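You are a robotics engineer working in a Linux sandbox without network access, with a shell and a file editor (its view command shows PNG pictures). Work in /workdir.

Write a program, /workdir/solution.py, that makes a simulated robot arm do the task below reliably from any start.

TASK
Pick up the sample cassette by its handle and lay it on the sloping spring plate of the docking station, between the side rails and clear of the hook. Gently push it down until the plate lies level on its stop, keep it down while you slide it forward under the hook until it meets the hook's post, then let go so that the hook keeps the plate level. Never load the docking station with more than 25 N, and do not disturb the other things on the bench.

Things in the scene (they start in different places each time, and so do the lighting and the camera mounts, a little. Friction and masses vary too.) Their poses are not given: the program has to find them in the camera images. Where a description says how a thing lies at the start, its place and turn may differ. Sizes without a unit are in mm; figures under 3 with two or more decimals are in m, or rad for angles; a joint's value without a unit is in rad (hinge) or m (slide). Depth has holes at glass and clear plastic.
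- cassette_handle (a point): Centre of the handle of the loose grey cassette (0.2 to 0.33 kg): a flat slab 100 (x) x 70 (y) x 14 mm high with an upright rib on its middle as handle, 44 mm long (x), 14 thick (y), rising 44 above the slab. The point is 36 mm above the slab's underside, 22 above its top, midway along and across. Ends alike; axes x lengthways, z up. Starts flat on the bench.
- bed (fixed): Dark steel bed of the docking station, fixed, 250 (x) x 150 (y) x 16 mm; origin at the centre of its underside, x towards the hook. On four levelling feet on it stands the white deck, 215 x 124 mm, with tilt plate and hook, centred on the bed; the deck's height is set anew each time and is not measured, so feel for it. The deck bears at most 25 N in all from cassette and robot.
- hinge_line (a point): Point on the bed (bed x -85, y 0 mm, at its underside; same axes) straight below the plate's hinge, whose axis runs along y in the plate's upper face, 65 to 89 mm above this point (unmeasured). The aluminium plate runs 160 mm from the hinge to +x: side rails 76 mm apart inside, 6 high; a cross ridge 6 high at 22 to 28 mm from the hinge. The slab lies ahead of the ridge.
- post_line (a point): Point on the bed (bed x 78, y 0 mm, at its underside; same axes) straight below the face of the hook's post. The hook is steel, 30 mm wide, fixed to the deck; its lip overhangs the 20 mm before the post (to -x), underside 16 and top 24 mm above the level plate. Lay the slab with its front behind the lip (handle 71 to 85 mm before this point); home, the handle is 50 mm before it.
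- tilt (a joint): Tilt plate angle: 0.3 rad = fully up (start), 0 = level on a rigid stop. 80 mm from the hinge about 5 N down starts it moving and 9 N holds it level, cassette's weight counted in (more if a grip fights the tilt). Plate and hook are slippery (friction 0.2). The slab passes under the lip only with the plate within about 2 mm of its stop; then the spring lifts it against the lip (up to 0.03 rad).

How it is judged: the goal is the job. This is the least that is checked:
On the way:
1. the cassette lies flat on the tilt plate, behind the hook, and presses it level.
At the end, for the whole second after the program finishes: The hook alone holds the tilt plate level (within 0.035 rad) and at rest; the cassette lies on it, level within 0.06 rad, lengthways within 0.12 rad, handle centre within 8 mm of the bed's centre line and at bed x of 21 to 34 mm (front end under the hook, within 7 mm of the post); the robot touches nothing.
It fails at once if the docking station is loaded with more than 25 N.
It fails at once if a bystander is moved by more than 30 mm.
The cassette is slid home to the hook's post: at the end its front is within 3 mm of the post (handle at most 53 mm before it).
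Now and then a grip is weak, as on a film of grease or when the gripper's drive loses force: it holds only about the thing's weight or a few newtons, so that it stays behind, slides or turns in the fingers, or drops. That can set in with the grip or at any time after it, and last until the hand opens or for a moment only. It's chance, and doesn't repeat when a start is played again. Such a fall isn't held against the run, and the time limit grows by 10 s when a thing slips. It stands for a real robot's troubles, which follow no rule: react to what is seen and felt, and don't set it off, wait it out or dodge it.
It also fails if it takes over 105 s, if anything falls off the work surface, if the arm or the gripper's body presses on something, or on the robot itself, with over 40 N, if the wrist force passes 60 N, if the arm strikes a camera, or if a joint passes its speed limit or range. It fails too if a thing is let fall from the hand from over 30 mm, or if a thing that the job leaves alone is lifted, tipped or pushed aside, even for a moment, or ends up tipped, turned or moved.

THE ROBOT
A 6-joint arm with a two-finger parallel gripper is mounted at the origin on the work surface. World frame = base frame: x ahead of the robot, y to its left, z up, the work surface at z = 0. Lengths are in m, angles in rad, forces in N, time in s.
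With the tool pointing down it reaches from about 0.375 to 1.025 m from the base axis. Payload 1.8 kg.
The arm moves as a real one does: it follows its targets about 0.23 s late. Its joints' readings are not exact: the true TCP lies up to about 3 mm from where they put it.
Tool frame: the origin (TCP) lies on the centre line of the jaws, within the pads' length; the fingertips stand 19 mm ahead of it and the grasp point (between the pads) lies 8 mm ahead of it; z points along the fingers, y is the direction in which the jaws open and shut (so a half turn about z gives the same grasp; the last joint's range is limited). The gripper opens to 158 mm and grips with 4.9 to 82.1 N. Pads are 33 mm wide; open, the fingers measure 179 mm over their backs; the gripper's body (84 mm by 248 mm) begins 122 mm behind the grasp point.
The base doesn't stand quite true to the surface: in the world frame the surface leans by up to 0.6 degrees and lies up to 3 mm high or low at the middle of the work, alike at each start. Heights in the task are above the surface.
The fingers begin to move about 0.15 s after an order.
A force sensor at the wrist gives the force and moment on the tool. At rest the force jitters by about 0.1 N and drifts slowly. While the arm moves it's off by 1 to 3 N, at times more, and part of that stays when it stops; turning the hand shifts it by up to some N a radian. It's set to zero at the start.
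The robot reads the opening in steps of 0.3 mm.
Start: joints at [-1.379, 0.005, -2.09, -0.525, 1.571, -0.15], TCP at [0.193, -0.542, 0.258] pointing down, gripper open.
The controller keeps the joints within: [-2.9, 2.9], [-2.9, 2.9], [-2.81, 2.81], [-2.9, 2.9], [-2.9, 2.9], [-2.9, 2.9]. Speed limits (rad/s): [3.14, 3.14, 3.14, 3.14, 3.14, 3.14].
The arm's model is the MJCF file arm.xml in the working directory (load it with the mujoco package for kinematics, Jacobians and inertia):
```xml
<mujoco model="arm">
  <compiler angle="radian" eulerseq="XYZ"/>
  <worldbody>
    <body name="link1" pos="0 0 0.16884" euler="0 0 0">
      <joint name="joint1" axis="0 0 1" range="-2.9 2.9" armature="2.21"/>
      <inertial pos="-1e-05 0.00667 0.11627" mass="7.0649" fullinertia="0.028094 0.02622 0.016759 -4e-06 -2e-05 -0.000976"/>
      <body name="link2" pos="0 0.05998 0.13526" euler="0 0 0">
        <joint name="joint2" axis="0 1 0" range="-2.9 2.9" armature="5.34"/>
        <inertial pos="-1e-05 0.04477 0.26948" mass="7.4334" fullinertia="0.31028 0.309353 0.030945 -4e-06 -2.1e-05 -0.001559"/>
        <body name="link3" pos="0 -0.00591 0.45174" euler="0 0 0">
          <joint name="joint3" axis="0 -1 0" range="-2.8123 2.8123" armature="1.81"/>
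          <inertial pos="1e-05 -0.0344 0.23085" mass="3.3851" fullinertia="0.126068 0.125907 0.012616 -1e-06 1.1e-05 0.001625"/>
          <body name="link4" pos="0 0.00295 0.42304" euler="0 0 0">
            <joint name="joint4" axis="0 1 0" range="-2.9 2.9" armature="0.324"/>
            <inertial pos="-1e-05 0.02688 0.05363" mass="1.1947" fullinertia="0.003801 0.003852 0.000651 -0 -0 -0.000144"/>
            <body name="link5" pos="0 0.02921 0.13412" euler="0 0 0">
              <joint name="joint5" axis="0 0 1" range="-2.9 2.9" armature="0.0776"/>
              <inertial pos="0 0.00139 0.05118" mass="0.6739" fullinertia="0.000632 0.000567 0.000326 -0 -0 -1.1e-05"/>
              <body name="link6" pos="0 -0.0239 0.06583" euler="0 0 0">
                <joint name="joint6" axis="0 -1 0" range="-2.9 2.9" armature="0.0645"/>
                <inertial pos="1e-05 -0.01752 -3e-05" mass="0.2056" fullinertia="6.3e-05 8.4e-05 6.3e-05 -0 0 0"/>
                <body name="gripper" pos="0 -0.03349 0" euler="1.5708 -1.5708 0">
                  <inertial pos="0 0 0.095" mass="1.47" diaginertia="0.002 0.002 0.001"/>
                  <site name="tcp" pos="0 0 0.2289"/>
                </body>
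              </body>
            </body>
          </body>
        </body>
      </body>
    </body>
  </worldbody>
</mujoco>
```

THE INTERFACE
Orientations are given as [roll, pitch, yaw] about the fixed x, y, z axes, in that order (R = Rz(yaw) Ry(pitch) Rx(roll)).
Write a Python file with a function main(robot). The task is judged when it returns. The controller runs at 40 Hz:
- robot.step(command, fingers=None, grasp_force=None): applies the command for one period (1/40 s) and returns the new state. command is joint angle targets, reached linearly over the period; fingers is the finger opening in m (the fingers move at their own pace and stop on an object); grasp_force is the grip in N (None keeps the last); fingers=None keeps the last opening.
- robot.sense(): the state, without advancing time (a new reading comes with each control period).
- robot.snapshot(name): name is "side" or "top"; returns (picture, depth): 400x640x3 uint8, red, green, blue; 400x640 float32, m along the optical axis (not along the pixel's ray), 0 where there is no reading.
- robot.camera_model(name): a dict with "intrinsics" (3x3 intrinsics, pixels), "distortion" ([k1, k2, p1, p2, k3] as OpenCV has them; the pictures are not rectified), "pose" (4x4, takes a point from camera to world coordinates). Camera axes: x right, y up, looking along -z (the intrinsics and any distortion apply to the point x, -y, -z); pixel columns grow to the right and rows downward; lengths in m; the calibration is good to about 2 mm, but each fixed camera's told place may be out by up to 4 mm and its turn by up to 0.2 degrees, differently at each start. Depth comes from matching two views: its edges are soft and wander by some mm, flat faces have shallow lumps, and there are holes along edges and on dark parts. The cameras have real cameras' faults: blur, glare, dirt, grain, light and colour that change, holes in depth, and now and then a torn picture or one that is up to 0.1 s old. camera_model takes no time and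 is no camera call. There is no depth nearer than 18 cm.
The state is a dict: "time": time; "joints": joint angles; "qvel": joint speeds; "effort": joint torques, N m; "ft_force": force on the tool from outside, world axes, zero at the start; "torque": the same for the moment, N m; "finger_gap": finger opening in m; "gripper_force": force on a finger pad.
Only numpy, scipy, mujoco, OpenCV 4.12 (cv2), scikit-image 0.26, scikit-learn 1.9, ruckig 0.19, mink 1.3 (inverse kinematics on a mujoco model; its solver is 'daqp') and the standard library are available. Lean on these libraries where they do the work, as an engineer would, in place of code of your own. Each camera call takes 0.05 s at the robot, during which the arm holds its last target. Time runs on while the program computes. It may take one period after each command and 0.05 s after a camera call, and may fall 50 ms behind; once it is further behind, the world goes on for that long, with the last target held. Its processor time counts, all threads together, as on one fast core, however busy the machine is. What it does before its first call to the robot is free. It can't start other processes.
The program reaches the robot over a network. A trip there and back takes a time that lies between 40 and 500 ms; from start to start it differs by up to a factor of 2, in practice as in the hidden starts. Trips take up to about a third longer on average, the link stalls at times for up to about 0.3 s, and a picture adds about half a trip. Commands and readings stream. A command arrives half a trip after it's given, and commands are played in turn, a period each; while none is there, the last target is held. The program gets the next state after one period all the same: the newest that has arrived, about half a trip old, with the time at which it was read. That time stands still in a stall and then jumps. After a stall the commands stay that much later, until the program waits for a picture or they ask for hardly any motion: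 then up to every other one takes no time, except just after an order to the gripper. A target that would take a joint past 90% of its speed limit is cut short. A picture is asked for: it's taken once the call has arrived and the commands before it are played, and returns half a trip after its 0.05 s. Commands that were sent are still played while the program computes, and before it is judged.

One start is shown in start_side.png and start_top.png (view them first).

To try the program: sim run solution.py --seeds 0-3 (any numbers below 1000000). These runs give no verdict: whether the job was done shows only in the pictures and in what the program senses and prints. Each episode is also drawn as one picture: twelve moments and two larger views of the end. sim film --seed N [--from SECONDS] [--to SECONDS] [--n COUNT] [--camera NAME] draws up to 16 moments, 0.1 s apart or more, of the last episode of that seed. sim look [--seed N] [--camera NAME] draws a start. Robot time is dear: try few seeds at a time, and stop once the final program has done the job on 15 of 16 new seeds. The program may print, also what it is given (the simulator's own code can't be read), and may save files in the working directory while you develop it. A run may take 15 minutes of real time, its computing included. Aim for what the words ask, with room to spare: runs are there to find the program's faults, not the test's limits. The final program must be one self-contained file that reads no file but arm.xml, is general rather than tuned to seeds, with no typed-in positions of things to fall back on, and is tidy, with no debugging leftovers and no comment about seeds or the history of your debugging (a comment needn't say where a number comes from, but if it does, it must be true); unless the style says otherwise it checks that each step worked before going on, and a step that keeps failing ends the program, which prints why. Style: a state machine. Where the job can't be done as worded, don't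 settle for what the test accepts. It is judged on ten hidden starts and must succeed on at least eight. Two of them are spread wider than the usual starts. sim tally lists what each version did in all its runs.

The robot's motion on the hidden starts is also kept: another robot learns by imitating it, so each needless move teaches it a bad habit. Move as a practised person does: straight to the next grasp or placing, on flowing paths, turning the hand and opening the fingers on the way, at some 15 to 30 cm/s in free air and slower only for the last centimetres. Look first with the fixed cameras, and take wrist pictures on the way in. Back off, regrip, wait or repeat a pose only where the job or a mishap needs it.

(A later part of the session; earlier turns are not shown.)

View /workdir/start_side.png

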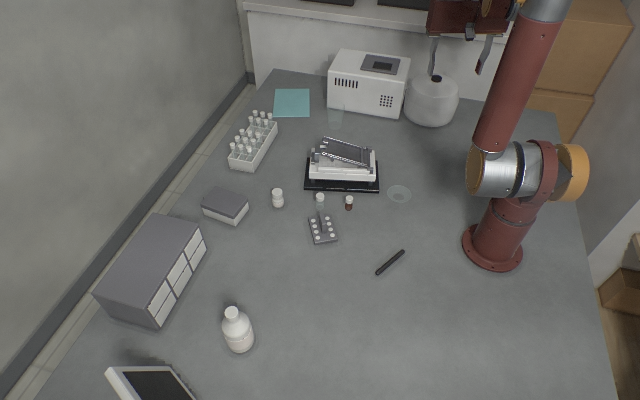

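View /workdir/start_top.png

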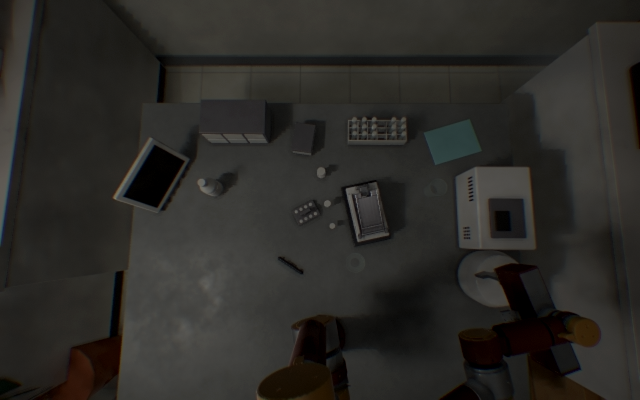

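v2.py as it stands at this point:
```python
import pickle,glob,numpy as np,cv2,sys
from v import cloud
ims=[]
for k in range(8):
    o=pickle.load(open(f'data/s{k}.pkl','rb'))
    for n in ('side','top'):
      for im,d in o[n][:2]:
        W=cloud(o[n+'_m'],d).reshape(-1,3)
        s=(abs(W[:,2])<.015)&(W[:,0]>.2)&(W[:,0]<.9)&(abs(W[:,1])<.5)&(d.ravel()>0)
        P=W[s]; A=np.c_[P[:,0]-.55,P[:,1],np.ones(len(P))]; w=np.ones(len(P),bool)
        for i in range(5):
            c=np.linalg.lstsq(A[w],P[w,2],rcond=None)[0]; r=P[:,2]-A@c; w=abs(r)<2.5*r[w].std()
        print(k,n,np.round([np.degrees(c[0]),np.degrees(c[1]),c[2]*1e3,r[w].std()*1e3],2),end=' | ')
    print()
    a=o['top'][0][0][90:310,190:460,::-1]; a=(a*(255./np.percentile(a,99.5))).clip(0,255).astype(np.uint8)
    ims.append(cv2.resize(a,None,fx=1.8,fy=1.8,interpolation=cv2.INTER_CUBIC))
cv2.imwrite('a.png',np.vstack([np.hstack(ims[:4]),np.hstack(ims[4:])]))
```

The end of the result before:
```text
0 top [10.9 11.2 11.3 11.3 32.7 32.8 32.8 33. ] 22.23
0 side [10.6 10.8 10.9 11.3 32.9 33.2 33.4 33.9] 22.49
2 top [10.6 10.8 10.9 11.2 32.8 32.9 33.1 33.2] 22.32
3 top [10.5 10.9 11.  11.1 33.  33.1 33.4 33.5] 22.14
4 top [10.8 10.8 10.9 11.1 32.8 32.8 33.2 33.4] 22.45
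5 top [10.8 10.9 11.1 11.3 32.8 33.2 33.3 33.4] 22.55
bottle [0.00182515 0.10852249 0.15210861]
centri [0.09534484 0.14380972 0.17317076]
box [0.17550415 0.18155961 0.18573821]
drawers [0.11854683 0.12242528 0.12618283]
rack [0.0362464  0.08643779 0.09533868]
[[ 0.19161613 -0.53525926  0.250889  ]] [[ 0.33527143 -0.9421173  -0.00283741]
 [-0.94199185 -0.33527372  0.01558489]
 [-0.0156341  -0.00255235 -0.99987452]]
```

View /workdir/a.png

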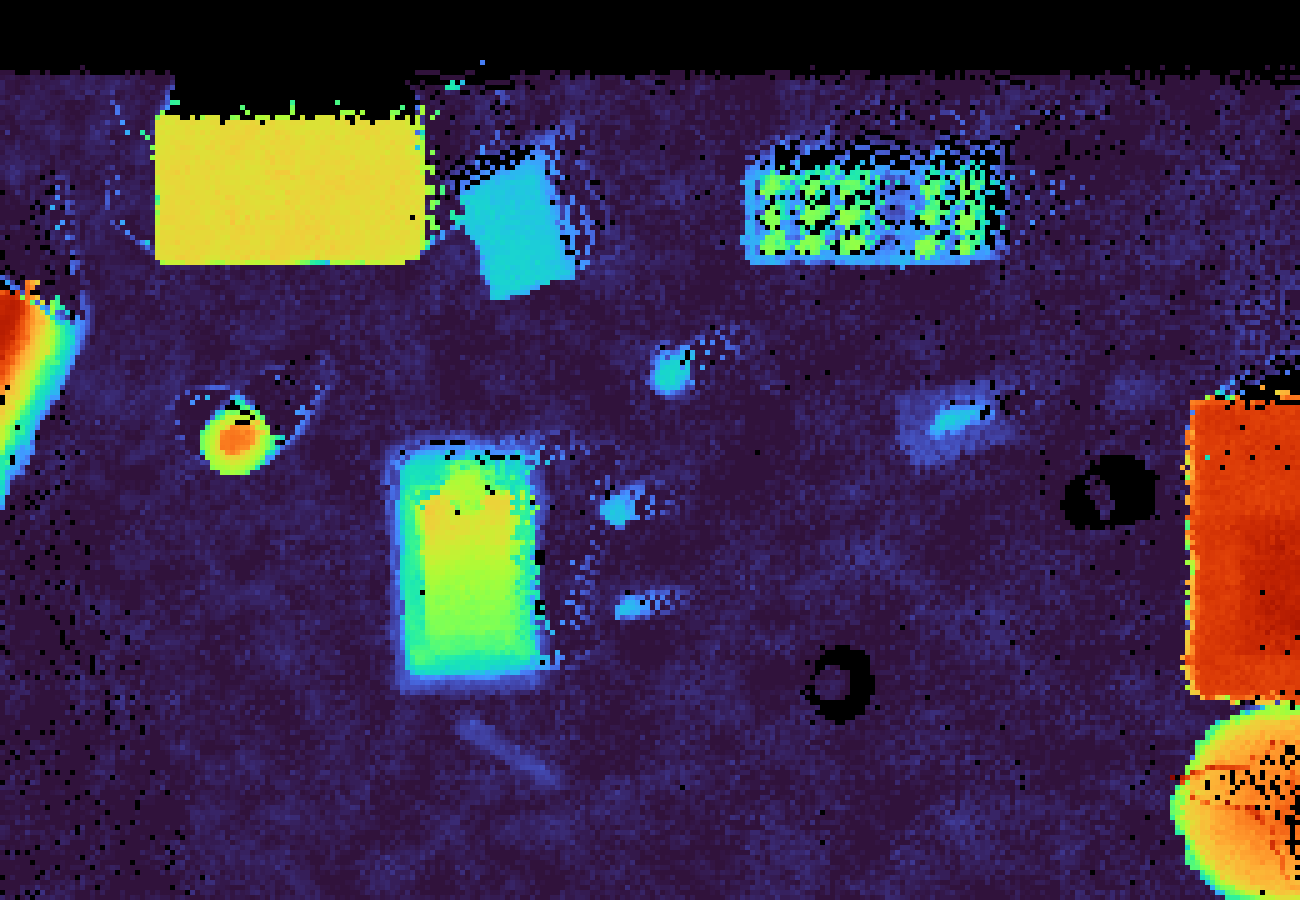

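```bash
cd /workdir; mkdir -p src; cat > src/a_head.py <<'E'
"""Dock the sample cassette: lay it on the spring plate, press the plate level, slide it home."""
import itertools

import cv2
import mink
import mujoco
import numpy as np
import ruckig
from scipy import ndimage
from scipy.interpolate import BSpline
from scipy.optimize import least_squares
from scipy.spatial.transform import Rotation

# Cassette. Its frame has the origin at the centre of the slab's underside.
SLAB = np.array([0.100, 0.070, 0.014])
RIB = np.array([0.044, 0.014, 0.044])
WELLS = np.array([[x, y, SLAB[2]] for y in (-0.0224, 0.0224) for x in (-0.033, -0.011, 0.011, 0.033)])
WELL_RADIUS = 0.0065

# Docking station. Distances along the plate count from the hinge.
BED = np.array([0.250, 0.150, 0.016])
DECK = np.array([0.215, 0.124, 0.024])
DECK_TOP_BELOW_HINGE = 0.016
HINGE_X = -0.085
HINGE_HEIGHT = (0.065, 0.089)
PLATE_UP = 0.3
LAY_AT = 0.085
LIP_AT = 0.093
HOME_AT = 0.113

DT = 1 / 40


def frame(position=(0, 0, 0), rpy=(0, 0, 0)):
    T = np.eye(4)
    T[:3, :3] = Rotation.from_euler("xyz", rpy).as_matrix()
    T[:3, 3] = position
    return T


def angles(T):
    return Rotation.from_matrix(T[:3, :3]).as_euler("xyz")


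def apply(T, points):
    return points @ T[:3, :3].T + T[:3, 3]


def wrap(angle, period=2 * np.pi):
    return (angle + period / 2) % period - period / 2


inv = np.linalg.inv
E
cat > src/b_vision.py <<'E'


# ---------------------------------------------------------------- vision
# All poses here are in the bench frame: the world frame turned so that the bench is z = 0.

WORK_CENTRE = np.array([0.55, 0.0, 0.0])
MAP_CELL = 0.01
MAP_CORNER = np.array([0.10, -0.70])
MAP_SHAPE = (95, 140)


class Camera:
    """A fixed camera whose pose and depth scale are trued up against the bench it sees."""

    def __init__(self, model, depth):
        self.K, self.distortion = model["intrinsics"], model["distortion"]
        self.pose = model["pose"] @ np.diag([1.0, -1, -1, 1])
        rows, cols = np.indices(depth.shape)
        coarse = self.rays(np.stack([cols, rows], -1)[::2, ::2])
        points = apply(self.pose, coarse * depth[::2, ::2, None])[depth[::2, ::2] > 0] - WORK_CENTRE
        points = points[(np.abs(points) < [0.35, 0.5, 0.03]).all(1)]
        A = np.c_[points[:, :2], np.ones(len(points))]
        keep = np.ones(len(points), bool)
        for _ in range(6):
            plane = np.linalg.lstsq(A[keep], points[keep, 2], rcond=None)[0]
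            error = points[:, 2] - A @ plane
            keep = np.abs(error) < 2.5 * error[keep].std()
        self.lean = np.array([plane[1], -plane[0], 0.0])
        self.depth_scale = self.pose[2, 3] / (self.pose[2, 3] - plane[2])
        self.coarse_rays = coarse

    def level(self, bench):
        """Move into the bench frame, taking the lean that is left over as the mount's error."""
        self.pose[:3, :3] = frame(rpy=-self.lean)[:3, :3] @ self.pose[:3, :3]
        self.pose[:3, 3] = apply(inv(bench), self.pose[:3, 3])
        self.eye = self.pose[:3, 3]
        self.to_camera = inv(self.pose)

    def rays(self, pixels):
        flat = cv2.undistortPoints(pixels.reshape(-1, 1, 2).astype(float), self.K, self.distortion)[:, 0]
        return np.c_[flat, np.ones(len(flat))].reshape(pixels.shape[:-1] + (3,))

    def project(self, points):
        local = apply(self.to_camera, points)
        x, y = local[..., 0] / local[..., 2], local[..., 1] / local[..., 2]
        k1, k2, p1, p2, k3 = self.distortion
        r2 = x * x + y * y
        radial = 1 + r2 * (k1 + r2 * (k2 + r2 * k3))
        u = x * radial + 2 * p1 * x * y + p2 * (r2 + 2 * x * x)
        v = y * radial + 2 * p2 * x * y + p1 * (r2 + 2 * y * y)
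        return np.stack([self.K[0, 0] * u + self.K[0, 2], self.K[1, 1] * v + self.K[1, 2]], -1)


def sample(image, pixels, order=1):
    return ndimage.map_coordinates(image, [pixels[..., 1], pixels[..., 0]], order=order, mode="nearest")


class View:
    """One picture with its depth."""

    def __init__(self, camera, picture, depth):
        self.camera = camera
        self.grey = picture.astype(np.float32) @ np.float32([0.2, 0.6, 0.2])
        self.depth = depth * np.float32(camera.depth_scale)
        self.filled = np.where(self.depth > 0, self.depth, cv2.dilate(self.depth, np.ones((5, 5))))
        log = np.log(cv2.GaussianBlur(self.grey, (0, 0), 1.0) + 8)
        self.spots = log - cv2.GaussianBlur(log, (0, 0), 2.5)

    def cloud(self):
        depth = self.depth[::2, ::2]
        return apply(self.camera.pose, self.camera.coarse_rays * depth[..., None])[depth > 0]

    def lift(self, pixels):
        depth = sample(self.filled, pixels, order=0)
        return apply(self.camera.pose, self.camera.rays(pixels) * depth[..., None])

    def depth_excess(self, points):
        """How far behind each point the camera sees a surface."""
        seen = sample(self.filled, self.camera.project(points), order=0)
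        return seen - apply(self.camera.to_camera, points)[..., 2]


def hidden(eye, points, centre, size):
    """Whether a box, aligned with the axes, stands between the eye and each point."""
    with np.errstate(divide="ignore"):
        t = (np.asarray(centre) + np.multiply.outer([-0.5, 0.5], size)[:, None] - points) / (eye - points)
    return np.maximum(t.min(0).max(-1), 0) < t.max(0).min(-1)


def height_map(views):
    points = np.vstack([view.cloud() for view in views])
    cell = np.round((points[:, :2] - MAP_CORNER) / MAP_CELL).astype(int)
    keep = ((cell >= 0) & (cell < MAP_SHAPE)).all(1) & (np.abs(points[:, 2] - 0.1) < 0.12)
    heights = np.full(MAP_SHAPE, -np.inf, np.float32)
    np.maximum.at(heights, tuple(cell[keep].T), points[keep, 2])
    return heights


def map_cells():
    return np.stack(np.indices(MAP_SHAPE), -1) * MAP_CELL + MAP_CORNER


def match_dock(heights):
    """Rough x, y and yaw of the station, by matching its relief against the height map."""
    known = np.isfinite(heights).astype(np.float32)
    relief = np.clip(heights, 0, 0.17)
    u, v = (np.indices((33, 33)) - 16) * MAP_CELL

    def correlate(image, kernel):
        return cv2.filter2D(image, -1, kernel.astype(np.float32), borderType=cv2.BORDER_CONSTANT)

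    def best_at(yaw):
        x, y = u * np.cos(yaw) + v * np.sin(yaw), v * np.cos(yaw) - u * np.sin(yaw)
        hinge = np.mean(HINGE_HEIGHT)
        model = np.select(
            [(np.abs(x) < -HINGE_X) & (np.abs(y) < 0.042),
             (np.abs(x) < DECK[0] / 2) & (np.abs(y) < DECK[1] / 2),
             (np.abs(x) < BED[0] / 2) & (np.abs(y) < BED[1] / 2)],
            [hinge + (x - HINGE_X) * np.tan(PLATE_UP), hinge - DECK_TOP_BELOW_HINGE, BED[2]])
        mask = (np.abs(x) < BED[0] / 2 + 0.01) & (np.abs(y) < BED[1] / 2 + 0.01)
        count = correlate(known, mask)
        error = correlate(relief ** 2, mask) - 2 * correlate(relief, model) + correlate(known, model ** 2)
        error = np.where(count > 0.6 * mask.sum(), error / np.maximum(count, 1), 1)
        cell = np.unravel_index(error.argmin(), error.shape)
        return (error[cell], *(MAP_CORNER + np.array(cell) * MAP_CELL), yaw)

    yaw = min(map(best_at, np.radians(np.arange(0, 360, 15))))[3]
    error, *pose = min(map(best_at, yaw + np.radians(np.arange(-9, 10, 3))))
    return np.array(pose) if np.sqrt(error) < 0.03 else None


def plate_frame(dock, tilt):
    """The plate's upper face, origin on the hinge. A dock is (x, y, yaw, hinge height)."""
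    return frame((dock[0], dock[1], 0), (0, 0, dock[2])) @ frame((HINGE_X, 0, dock[3]), (0, -tilt, 0))


def hinge_height_from_depth(view, dock):
    """Height of the raised plate over the bench around the station, both taken from depth."""
    points = view.cloud()
    local = apply(inv(plate_frame(dock, PLATE_UP)), points)
    on_plate = (np.abs(local - [0.075, 0, 0]) < [0.045, 0.025, 0.025]).all(1)
    near = (np.hypot(*(points[:, :2] - dock[:2]).T) < 0.25) & (np.abs(points[:, 2]) < 0.007)
    if on_plate.sum() < 15:
        return np.nan
    return dock[3] + np.median(local[on_plate, 2]) / np.cos(PLATE_UP) - np.median(points[near, 2])


def dock_outline(eye, dock):
    """Short pieces of the bed's and the deck's outlines, as an eye sees them, in the bed's frame.

    Gives each piece's middle (the deck's with z from the hinge), outward normal, and whether it is the deck's.
    """
    eye = apply(inv(frame((dock[0], dock[1], 0), (0, 0, dock[2]))), eye)
    deck_top = -DECK_TOP_BELOW_HINGE
    middles, normals, on_deck = [], [], []
    for (size, top, is_deck), axis, sign in itertools.product(
            ((BED, BED[2], False), (DECK, deck_top, True)), (0, 1), (-1, 1)):
        reach = size[1 - axis] / 2 - 0.014
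        for along in np.linspace(-reach, reach, round(reach / 0.007)):
            middle, normal = np.zeros(3), np.zeros(3)
            normal[axis], middle[axis], middle[1 - axis] = sign, sign * size[axis] / 2, along
            middle[2] = top - size[2] * (sign * eye[axis] > size[axis] / 2)
            middles.append(middle), normals.append(normal), on_deck.append(is_deck)
    middles, normals, on_deck = np.array(middles), np.array(normals), np.array(on_deck)
    points = middles + np.outer(on_deck, [0, 0, dock[3]])
    to_plate = inv(frame((HINGE_X, 0, dock[3]), (0, -PLATE_UP, 0)))
    covered = hidden(apply(to_plate, eye), apply(to_plate, points), (0.075, 0, 0), (0.18, 0.105, 0.025))
    covered |= hidden(eye, points, (0.088, 0, dock[3] + 0.006), (0.06, 0.06, 0.044))
    covered |= ~on_deck & hidden(eye, points, (0, 0, dock[3] + deck_top - DECK[2] / 2), DECK + 0.012)
    return middles[~covered], normals[~covered], on_deck[~covered]


def fit_dock(view, dock):
    """Fit the station to the edges of its dark bed and white deck. Gives the fit and the share of edges found."""
    camera, depth_height = view.camera, dock[3]
    smooth = cv2.GaussianBlur(view.grey, (0, 0), 0.6)
    for reach in (4.0, 2.5, 1.5):
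        middles, normals, on_deck = dock_outline(camera.eye, dock)
        tangents = np.cross([0, 0, 1], normals)

        def pixels(d, shift=0.0):
            points = middles + shift + np.outer(on_deck, [0, 0, d[3]])
            return camera.project(apply(frame((d[0], d[1], 0), (0, 0, d[2])), points))

        centres = pixels(dock)
        along = pixels(dock, 0.007 * tangents) - centres
        across = along[:, ::-1] * [1, -1] / np.linalg.norm(along, axis=1, keepdims=True)
        across *= np.sign(((pixels(dock, 0.001 * normals) - centres) * across).sum(1, keepdims=True))
        steps = np.arange(-reach - 1, reach + 1.01, 0.1)
        grid = (centres[:, None, None] + steps[:, None, None] * across[:, None, None]
                + np.linspace(-1, 1, 7)[:, None] * along[:, None, None])
        profile = sample(smooth, grid).mean(2)
        rise = (profile[:, 10:] - profile[:, :-10])[:, 5:-5] * np.where(on_deck, -1, 1)[:, None]
        peak = rise.argmax(1)
        offset = steps[10:-10][peak]
        weight = np.clip(rise.max(1) / (0.15 * profile.mean(1)), 0, 1) * (peak > 0) * (peak < rise.shape[1] - 1)

        def misses(d):
            return ((pixels(d) - centres) * across).sum(1) - offset

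        dock = least_squares(lambda d: np.r_[weight * misses(d), (d[3] - depth_height) / 0.004], dock,
                             loss="cauchy", f_scale=0.15 * reach, x_scale=[1, 1, 10, 1]).x
    DBG.append((view, centres, across, offset, weight, misses(dock), on_deck, normals))
    return dock, np.mean((np.abs(misses(dock)) < 0.6) & (weight > 0.3))


def well_centres(view, pose):
    """Indices and pixels of the white wells that show where the pose expects them."""
    camera = view.camera
    eye = apply(inv(pose), camera.eye)
    clear = ~hidden(eye, WELLS, (0, 0, SLAB[2] + RIB[2] / 2), RIB + [2 * WELL_RADIUS, 2 * WELL_RADIUS, 0])
    u, v = (np.indices((21, 21)) - 10) * 0.001
    grid = np.stack([u, v, np.zeros_like(u)], -1)
    radius = np.hypot(u, v)
    indices, pixels = [], []
    for index in np.flatnonzero(clear):
        centre = WELLS[index].copy()
        for _ in range(4):
            patch = sample(view.grey, camera.project(apply(pose, centre + grid)))
            core, rim = patch[radius < 0.004].mean(), np.median(patch[np.abs(radius - 0.0095) < 0.001])
            mass = np.clip(patch - (0.7 * rim + 0.3 * core), 0, 0.6 * abs(core - rim)) * (radius < 0.010) + 1e-6
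            centre += np.tensordot(mass, grid, 2) / mass.sum()
        if core > 1.2 * rim + 3 and np.linalg.norm(centre - WELLS[index]) < 0.006:
            indices.append(index), pixels.append(camera.project(apply(pose, centre)))
    return np.array(indices, int), np.array(pixels).reshape(-1, 2)


def fit_cassette(view, pose, freedom):
    """Fit a cassette pose to its wells. freedom is the expected error in its own x, y, z, roll, pitch, yaw.

    Gives the pose and the number of wells that agree with it.
    """
    freedom, change = np.asarray(freedom), np.zeros(6)

    def moved(c):
        return pose @ frame(*np.split(c * freedom, 2))

    for _ in range(2):
        indices, pixels = well_centres(view, moved(change))
        if len(indices) < 2:
            return pose, 0
        depth = sample(view.filled, pixels)

        def misses(c):
            points = apply(moved(c), WELLS[indices])
            return np.c_[(view.camera.project(points) - pixels) / 0.2,
                         (apply(view.camera.to_camera, points)[:, 2] - depth) / 0.006]

        change = least_squares(lambda c: np.r_[misses(c).ravel(), c], change, loss="soft_l1").x
    return moved(change), int((np.linalg.norm(misses(change)[:, :2], axis=1) < 3.5).sum())


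def spot_score(view, poses):
    """How well the wells of each pose line up with bright spots, with dark slab between them."""
    between = (WELLS[[0, 1, 2, 4, 5, 6]] + WELLS[[1, 2, 3, 5, 6, 7]]) / 2
    points = np.einsum("nij,kj->nki", poses[:, :3, :3], np.vstack([WELLS, between])) + poses[:, None, :3, 3]
    response = sample(view.spots, view.camera.project(points))
    return np.clip(response[:, :8], -0.05, 0.15).sum(1) - np.clip(response[:, 8:], 0, None).sum(1)


def search_cassette(view):
    """Rough pose of an upright cassette anywhere in the picture, or None."""
    peaks = (view.spots == cv2.dilate(view.spots, np.ones((3, 3)))) & (view.spots > 0.06) & (view.filled > 0)
    points = view.lift(np.argwhere(peaks)[:, ::-1])
    inside = (np.abs(points - WORK_CENTRE - [0, 0, 0.07]) < [0.42, 0.62, 0.08]).all(1)
    points = points[inside][np.argsort(-view.spots[peaks][inside])[:300]]
    span = points[:, None] - points
    row_length = WELLS[3, 0] - WELLS[0, 0]
    first, last = np.nonzero((np.abs(np.linalg.norm(span, axis=2) - row_length) < 0.008) & (np.abs(span[..., 2]) < 0.04))
    if not len(first):
        return None
    row, rolls = points[last] - points[first], np.linspace(-0.5, 0.5, 5)
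    heading = np.c_[-np.arctan2(row[:, 2], np.hypot(row[:, 0], row[:, 1])), np.arctan2(row[:, 1], row[:, 0])]
    poses = np.tile(np.eye(4), (len(row) * len(rolls), 1, 1))
    poses[:, :3, :3] = Rotation.from_euler("xyz", np.c_[np.tile(rolls, len(row)), heading.repeat(len(rolls), 0)]).as_matrix()
    poses[:, :3, 3] = (points[first] + row / 2).repeat(len(rolls), 0) - poses[:, :3, :3] @ WELLS[:4].mean(0)
    for pose in poses[np.argsort(-spot_score(view, poses))[:8]]:
        pose, count = fit_cassette(view, pose, (0.01, 0.01, 0.01, 0.15, 0.15, 0.15))
        rib_top = apply(pose, np.array([[x, 0, SLAB[2] + RIB[2] - 0.008] for x in (-0.008, 0, 0.008)]))
        if count >= 5 and np.median(view.depth_excess(rib_top)) < 0.025:
            return pose
    return None
E
cat > t1.py <<'E'
import pickle,time,sys,glob
DBG=[]
exec(open('src/a_head.py').read()+open('src/b_vision.py').read())
np.set_printoptions(precision=1,suppress=True,linewidth=200)
tiles=[]
for k in range(8):
  o=pickle.load(open(f'data/s{k}.pkl','rb'))
  for rep in range(2):
    t=time.process_time()
    cams=[Camera(o[n+'_m'],o[n][rep][1]) for n in('side','top')]
    bench=frame(WORK_CENTRE,np.mean([c.lean for c in cams],0))@frame(-WORK_CENTRE)
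    for c in cams:c.level(bench)
    V=[View(c,*o[n][rep]) for c,n in zip(cams,('side','top'))]
    t1=time.process_time()
    d=np.r_[match_dock(height_map(V)),.077]; t2=time.process_time()
    hs=[hinge_height_from_depth(v,d) for v in V]; d[3]=np.nanmean(hs)
    F=[fit_dock(v,d) for v in V]; t3=time.process_time()
    hs=[hinge_height_from_depth(v,f[0]) for v,f in zip(V,F)]
    C=[search_cassette(v) for v in V]; t4=time.process_time()
    print(k,'t',np.diff([t,t1,t2,t3,t4]).round(2).tolist(),'h',np.array(hs)*1e3,*[(f[0]*[1e3,1e3,57.3,1e3],float(round(f[1],2))) for f in F])
    for v,c in zip(V,C):
        if c is None: print('   none');continue
        c2,n=fit_cassette(v,frame((*c[:2,3],0),(0,0,angles(c)[2])),(.01,.01,0,0,0,.1))
        print('    ',c[:3,3]*1e3,angles(c)*57.3,c2[:2,3]*1e3,round(wrap(angles(c2)[2],np.pi)*57.3,1),n)
    if rep==0:
      for (v,cen,ac,off,w,mi,od,nr) in DBG[-2:]:
        c=cen.mean(0);s=4.5;a=cv2.warpAffine(v.grey,np.array([[s,0,240-s*c[0]],[0,s,200-s*c[1]]]),(480,400),flags=cv2.INTER_CUBIC);a=cv2.cvtColor((a*255/a.max()).clip(0,255).astype(np.uint8),8)
        for p,n_,of,ww,m in zip(cen,ac,off,w,mi):
            q=(p+n_*(of+m)-c)*s+[240,200];cv2.circle(a,tuple(np.round(q).astype(int)),2,(0,255,0) if abs(m)<.3 and ww>.3 else (0,255,255) if abs(m)<.6 else (0,0,255),-1)
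        tiles.append(a)
cv2.imwrite('a.png',np.vstack([np.hstack(tiles[i:i+4]) for i in range(0,16,4)]))
E
OMP_NUM_THREADS=1 OPENBLAS_NUM_THREADS=1 python t1.py
```

View /workdir/a.png

```text
0 t [0.04, 0.12, 0.05, 0.08] h [64.3 64.7] (array([ 468.6, -244.6,  346.2,   59.6]), 0.98) (array([ 469.4, -245.6,  346. ,   64.5]), 1.0)
     [538.1 318.6  -0.8] [  0.3   0.2 -76. ] [537.8 319. ] -76.1 8
     [540.6 318.5   0.5] [  1.1   0.4 103.7] [540.9 318.9] -76.3 5
0 t [0.03, 0.12, 0.04, 0.08] h [65.1 65. ] (array([ 468.2, -244.8,  346.3,   59.6]), 0.98) (array([ 470.2, -245.4,  346. ,   65. ]), 1.0)
     [537.  319.6   0.8] [  0.1   0.3 -76. ] [537.2 319.1] -76.0 8
     [541.6 319.2  -1.8] [  1.2   0.3 103.8] [541.7 319. ] -76.3 5
1 t [0.03, 0.12, 0.05, 0.12] h [77.2 77.5] (array([451. , 257.8,  12.8,  72.3]), 0.96) (array([444.9, 258.6,  12.8,  78. ]), 0.71)
     [567.8 -92.1  -3.5] [  -0.2   -0.6 -126.4] [566.9 -88.6] 54.0 5
     [561.2 -90.    2.2] [  -0.6   -0.8 -126.3] [561.6 -89.9] 53.6 7
1 t [0.03, 0.12, 0.05, 0.11] h [77.7 77.6] (array([450.8, 257.9,  12.8,  72.3]), 0.98) (array([444.7, 258.3,  12.8,  78.6]), 0.79)
     [567.7 -92.1  -3.6] [  -0.1   -0.4 -126.3] [566.8 -88.5] 54.1 5
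     [561.4 -89.4  -0.1] [  -3.4    1.  -126.1] [561.8 -90. ] 53.7 7
2 t [0.03, 0.13, 0.05, 0.09] h [70.4 68.9] (array([ 530.4, -277. ,  348.2,   63.7]), 0.98) (array([ 529. , -279.4,  348.2,   69.1]), 0.9)
     [556.2 145.    2.3] [  -1.    -0.9 -176.7] [557.3 143. ] 3.6 5
     [558.5 142.3   1.6] [ 6.1 -5.2  3.7] [557.7 140.9] 3.8 7
2 t [0.03, 0.12, 0.06, 0.08] h [71.  68.1] (array([ 530.8, -277.1,  348.2,   63.7]), 0.98) (array([ 528.7, -279.8,  348.1,   66.5]), 0.9)
     [556.6 144.1   1.1] [  -1.    -1.7 -177.2] [557.7 142.9] 3.5 5
     [557.4 140.5   0.7] [-1.6 -1.5  3.7] [557.1 141. ] 3.9 7
3 t [0.03, 0.13, 0.04, 0.13] h [77.2 76.6] (array([483. , 179.5,   2.3,  72.3]), 0.96) (array([482.2, 177.2,   1.9,  76.5]), 0.75)
   none
     [ 627.9 -309.7   -1. ] [ -0.1   0.6 101.5] [ 627.7 -309.3] -78.5 8
3 t [0.03, 0.13, 0.04, 0.16] h [78.2 76.8] (array([482.4, 179.2,   2.3,  72.3]), 0.98) (array([483. , 177.6,   1.9,  77. ]), 0.75)
   none
     [ 628.4 -309.     0.1] [  0.7   0.1 101.5] [ 628.5 -309. ] -78.4 8
4 t [0.04, 0.13, 0.05, 0.07] h [74.6 77. ] (array([ 565.7, -130.1,  348.1,   71.2]), 0.94) (array([ 566.4, -129.8,  347.8,   68.9]), 1.0)
     [479.  290.7  -0.9] [  0.2   1.3 132.8] [478.6 291.6] -47.4 6
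     [480.9 289.8   0.8] [  2.2   4.4 131.2] [480.6 291.5] -48.2 5
4 t [0.04, 0.13, 0.05, 0.07] h [73.8 75.3] (array([ 565.8, -130. ,  348.2,   71.2]), 0.96) (array([ 566.3, -129.9,  347.9,   68.8]), 1.0)
     [478.9 291.    0.6] [ -0.5  -2.2 -47.3] [478.7 291.5] -47.6 6
     [479.9 290.   -0.9] [  5.2   2.4 131.9] [480.5 291.4] -48.2 5
5 t [0.04, 0.13, 0.05, 0.1] h [71.9 70.6] (array([387.1, 285.6,  -6.1,  65.4]), 0.98) (array([388.7, 284.9,  -6.2,  71.4]), 0.93)
     [ 586.5 -160.5   -0.9] [  -1.3   -0.5 -121.5] [ 586.7 -159.8] 59.2 5
     [ 586.5 -162.5    0.6] [  -1.    -0.5 -121.2] [ 586.9 -162.6] 58.9 6
5 t [0.04, 0.13, 0.05, 0.08] h [71.5 69.9] (array([387.4, 285.5,  -6.1,  65.5]), 0.98) (array([388.2, 284.9,  -6.2,  70.9]), 0.95)
     [ 586.4 -160.5   -0.7] [  -1.4   -1.  -122. ] [ 587.  -159.8] 59.2 5
     [ 585.6 -162.4   -0.1] [ 3.3  1.2 58.8] [ 586.5 -162.6] 58.9 6
6 t [0.04, 0.12, 0.04, 0.07] h [88.5 85.7] (array([ 567. , -201.1,   -3.6,   79.9]), 0.96) (array([ 568.2, -202.4,   -3.9,   84.8]), 0.96)
     [577.2 204.9   1.3] [ -1.3  -0.3 170.7] [577.7 203.5] -9.5 5
     [578.4 200.7  -0.3] [-0.6  0.6 -9.4] [578.5 200.8] -9.5 5
6 t [0.03, 0.12, 0.05, 0.07] h [87.  86.7] (array([ 567.3, -201.2,   -3.6,   79.9]), 0.98) (array([ 567.6, -202.2,   -3.8,   87.1]), 0.93)
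     [577.5 204.9   1.7] [ -1.2  -0.4 170.5] [578.2 203.3] -9.6 5
     [577.9 200.8  -0.6] [-0.4  0.9 -9.5] [578.  200.7] -9.6 5
7 t [0.04, 0.13, 0.05, 0.12] h [71.1 71.1] (array([614.5, 187.6, 352.4,  66.9]), 0.96) (array([613.3, 186.7, 352. ,  70. ]), 0.87)
     [ 477.9 -145.5    0.3] [  -1.1    0.3 -160.5] [ 478.  -146.4] 19.6 5
     [ 476.6 -147.3    0.2] [  -0.7    0.8 -160.4] [ 476.5 -147.5] 19.6 8
7 t [0.03, 0.13, 0.04, 0.11] h [70.9 72.1] (array([615.1, 187.4, 352.3,  67. ]), 0.96) (array([612.5, 186.8, 352. ,  70.2]), 0.87)
     [ 478.6 -146.7   -0.3] [  -0.9    0.1 -160.7] [ 478.7 -146.8] 19.5 5
     [ 475.7 -147.8   -0.2] [   1.5   -0.7 -160.6] [ 475.7 -147.4] 19.6 8
```

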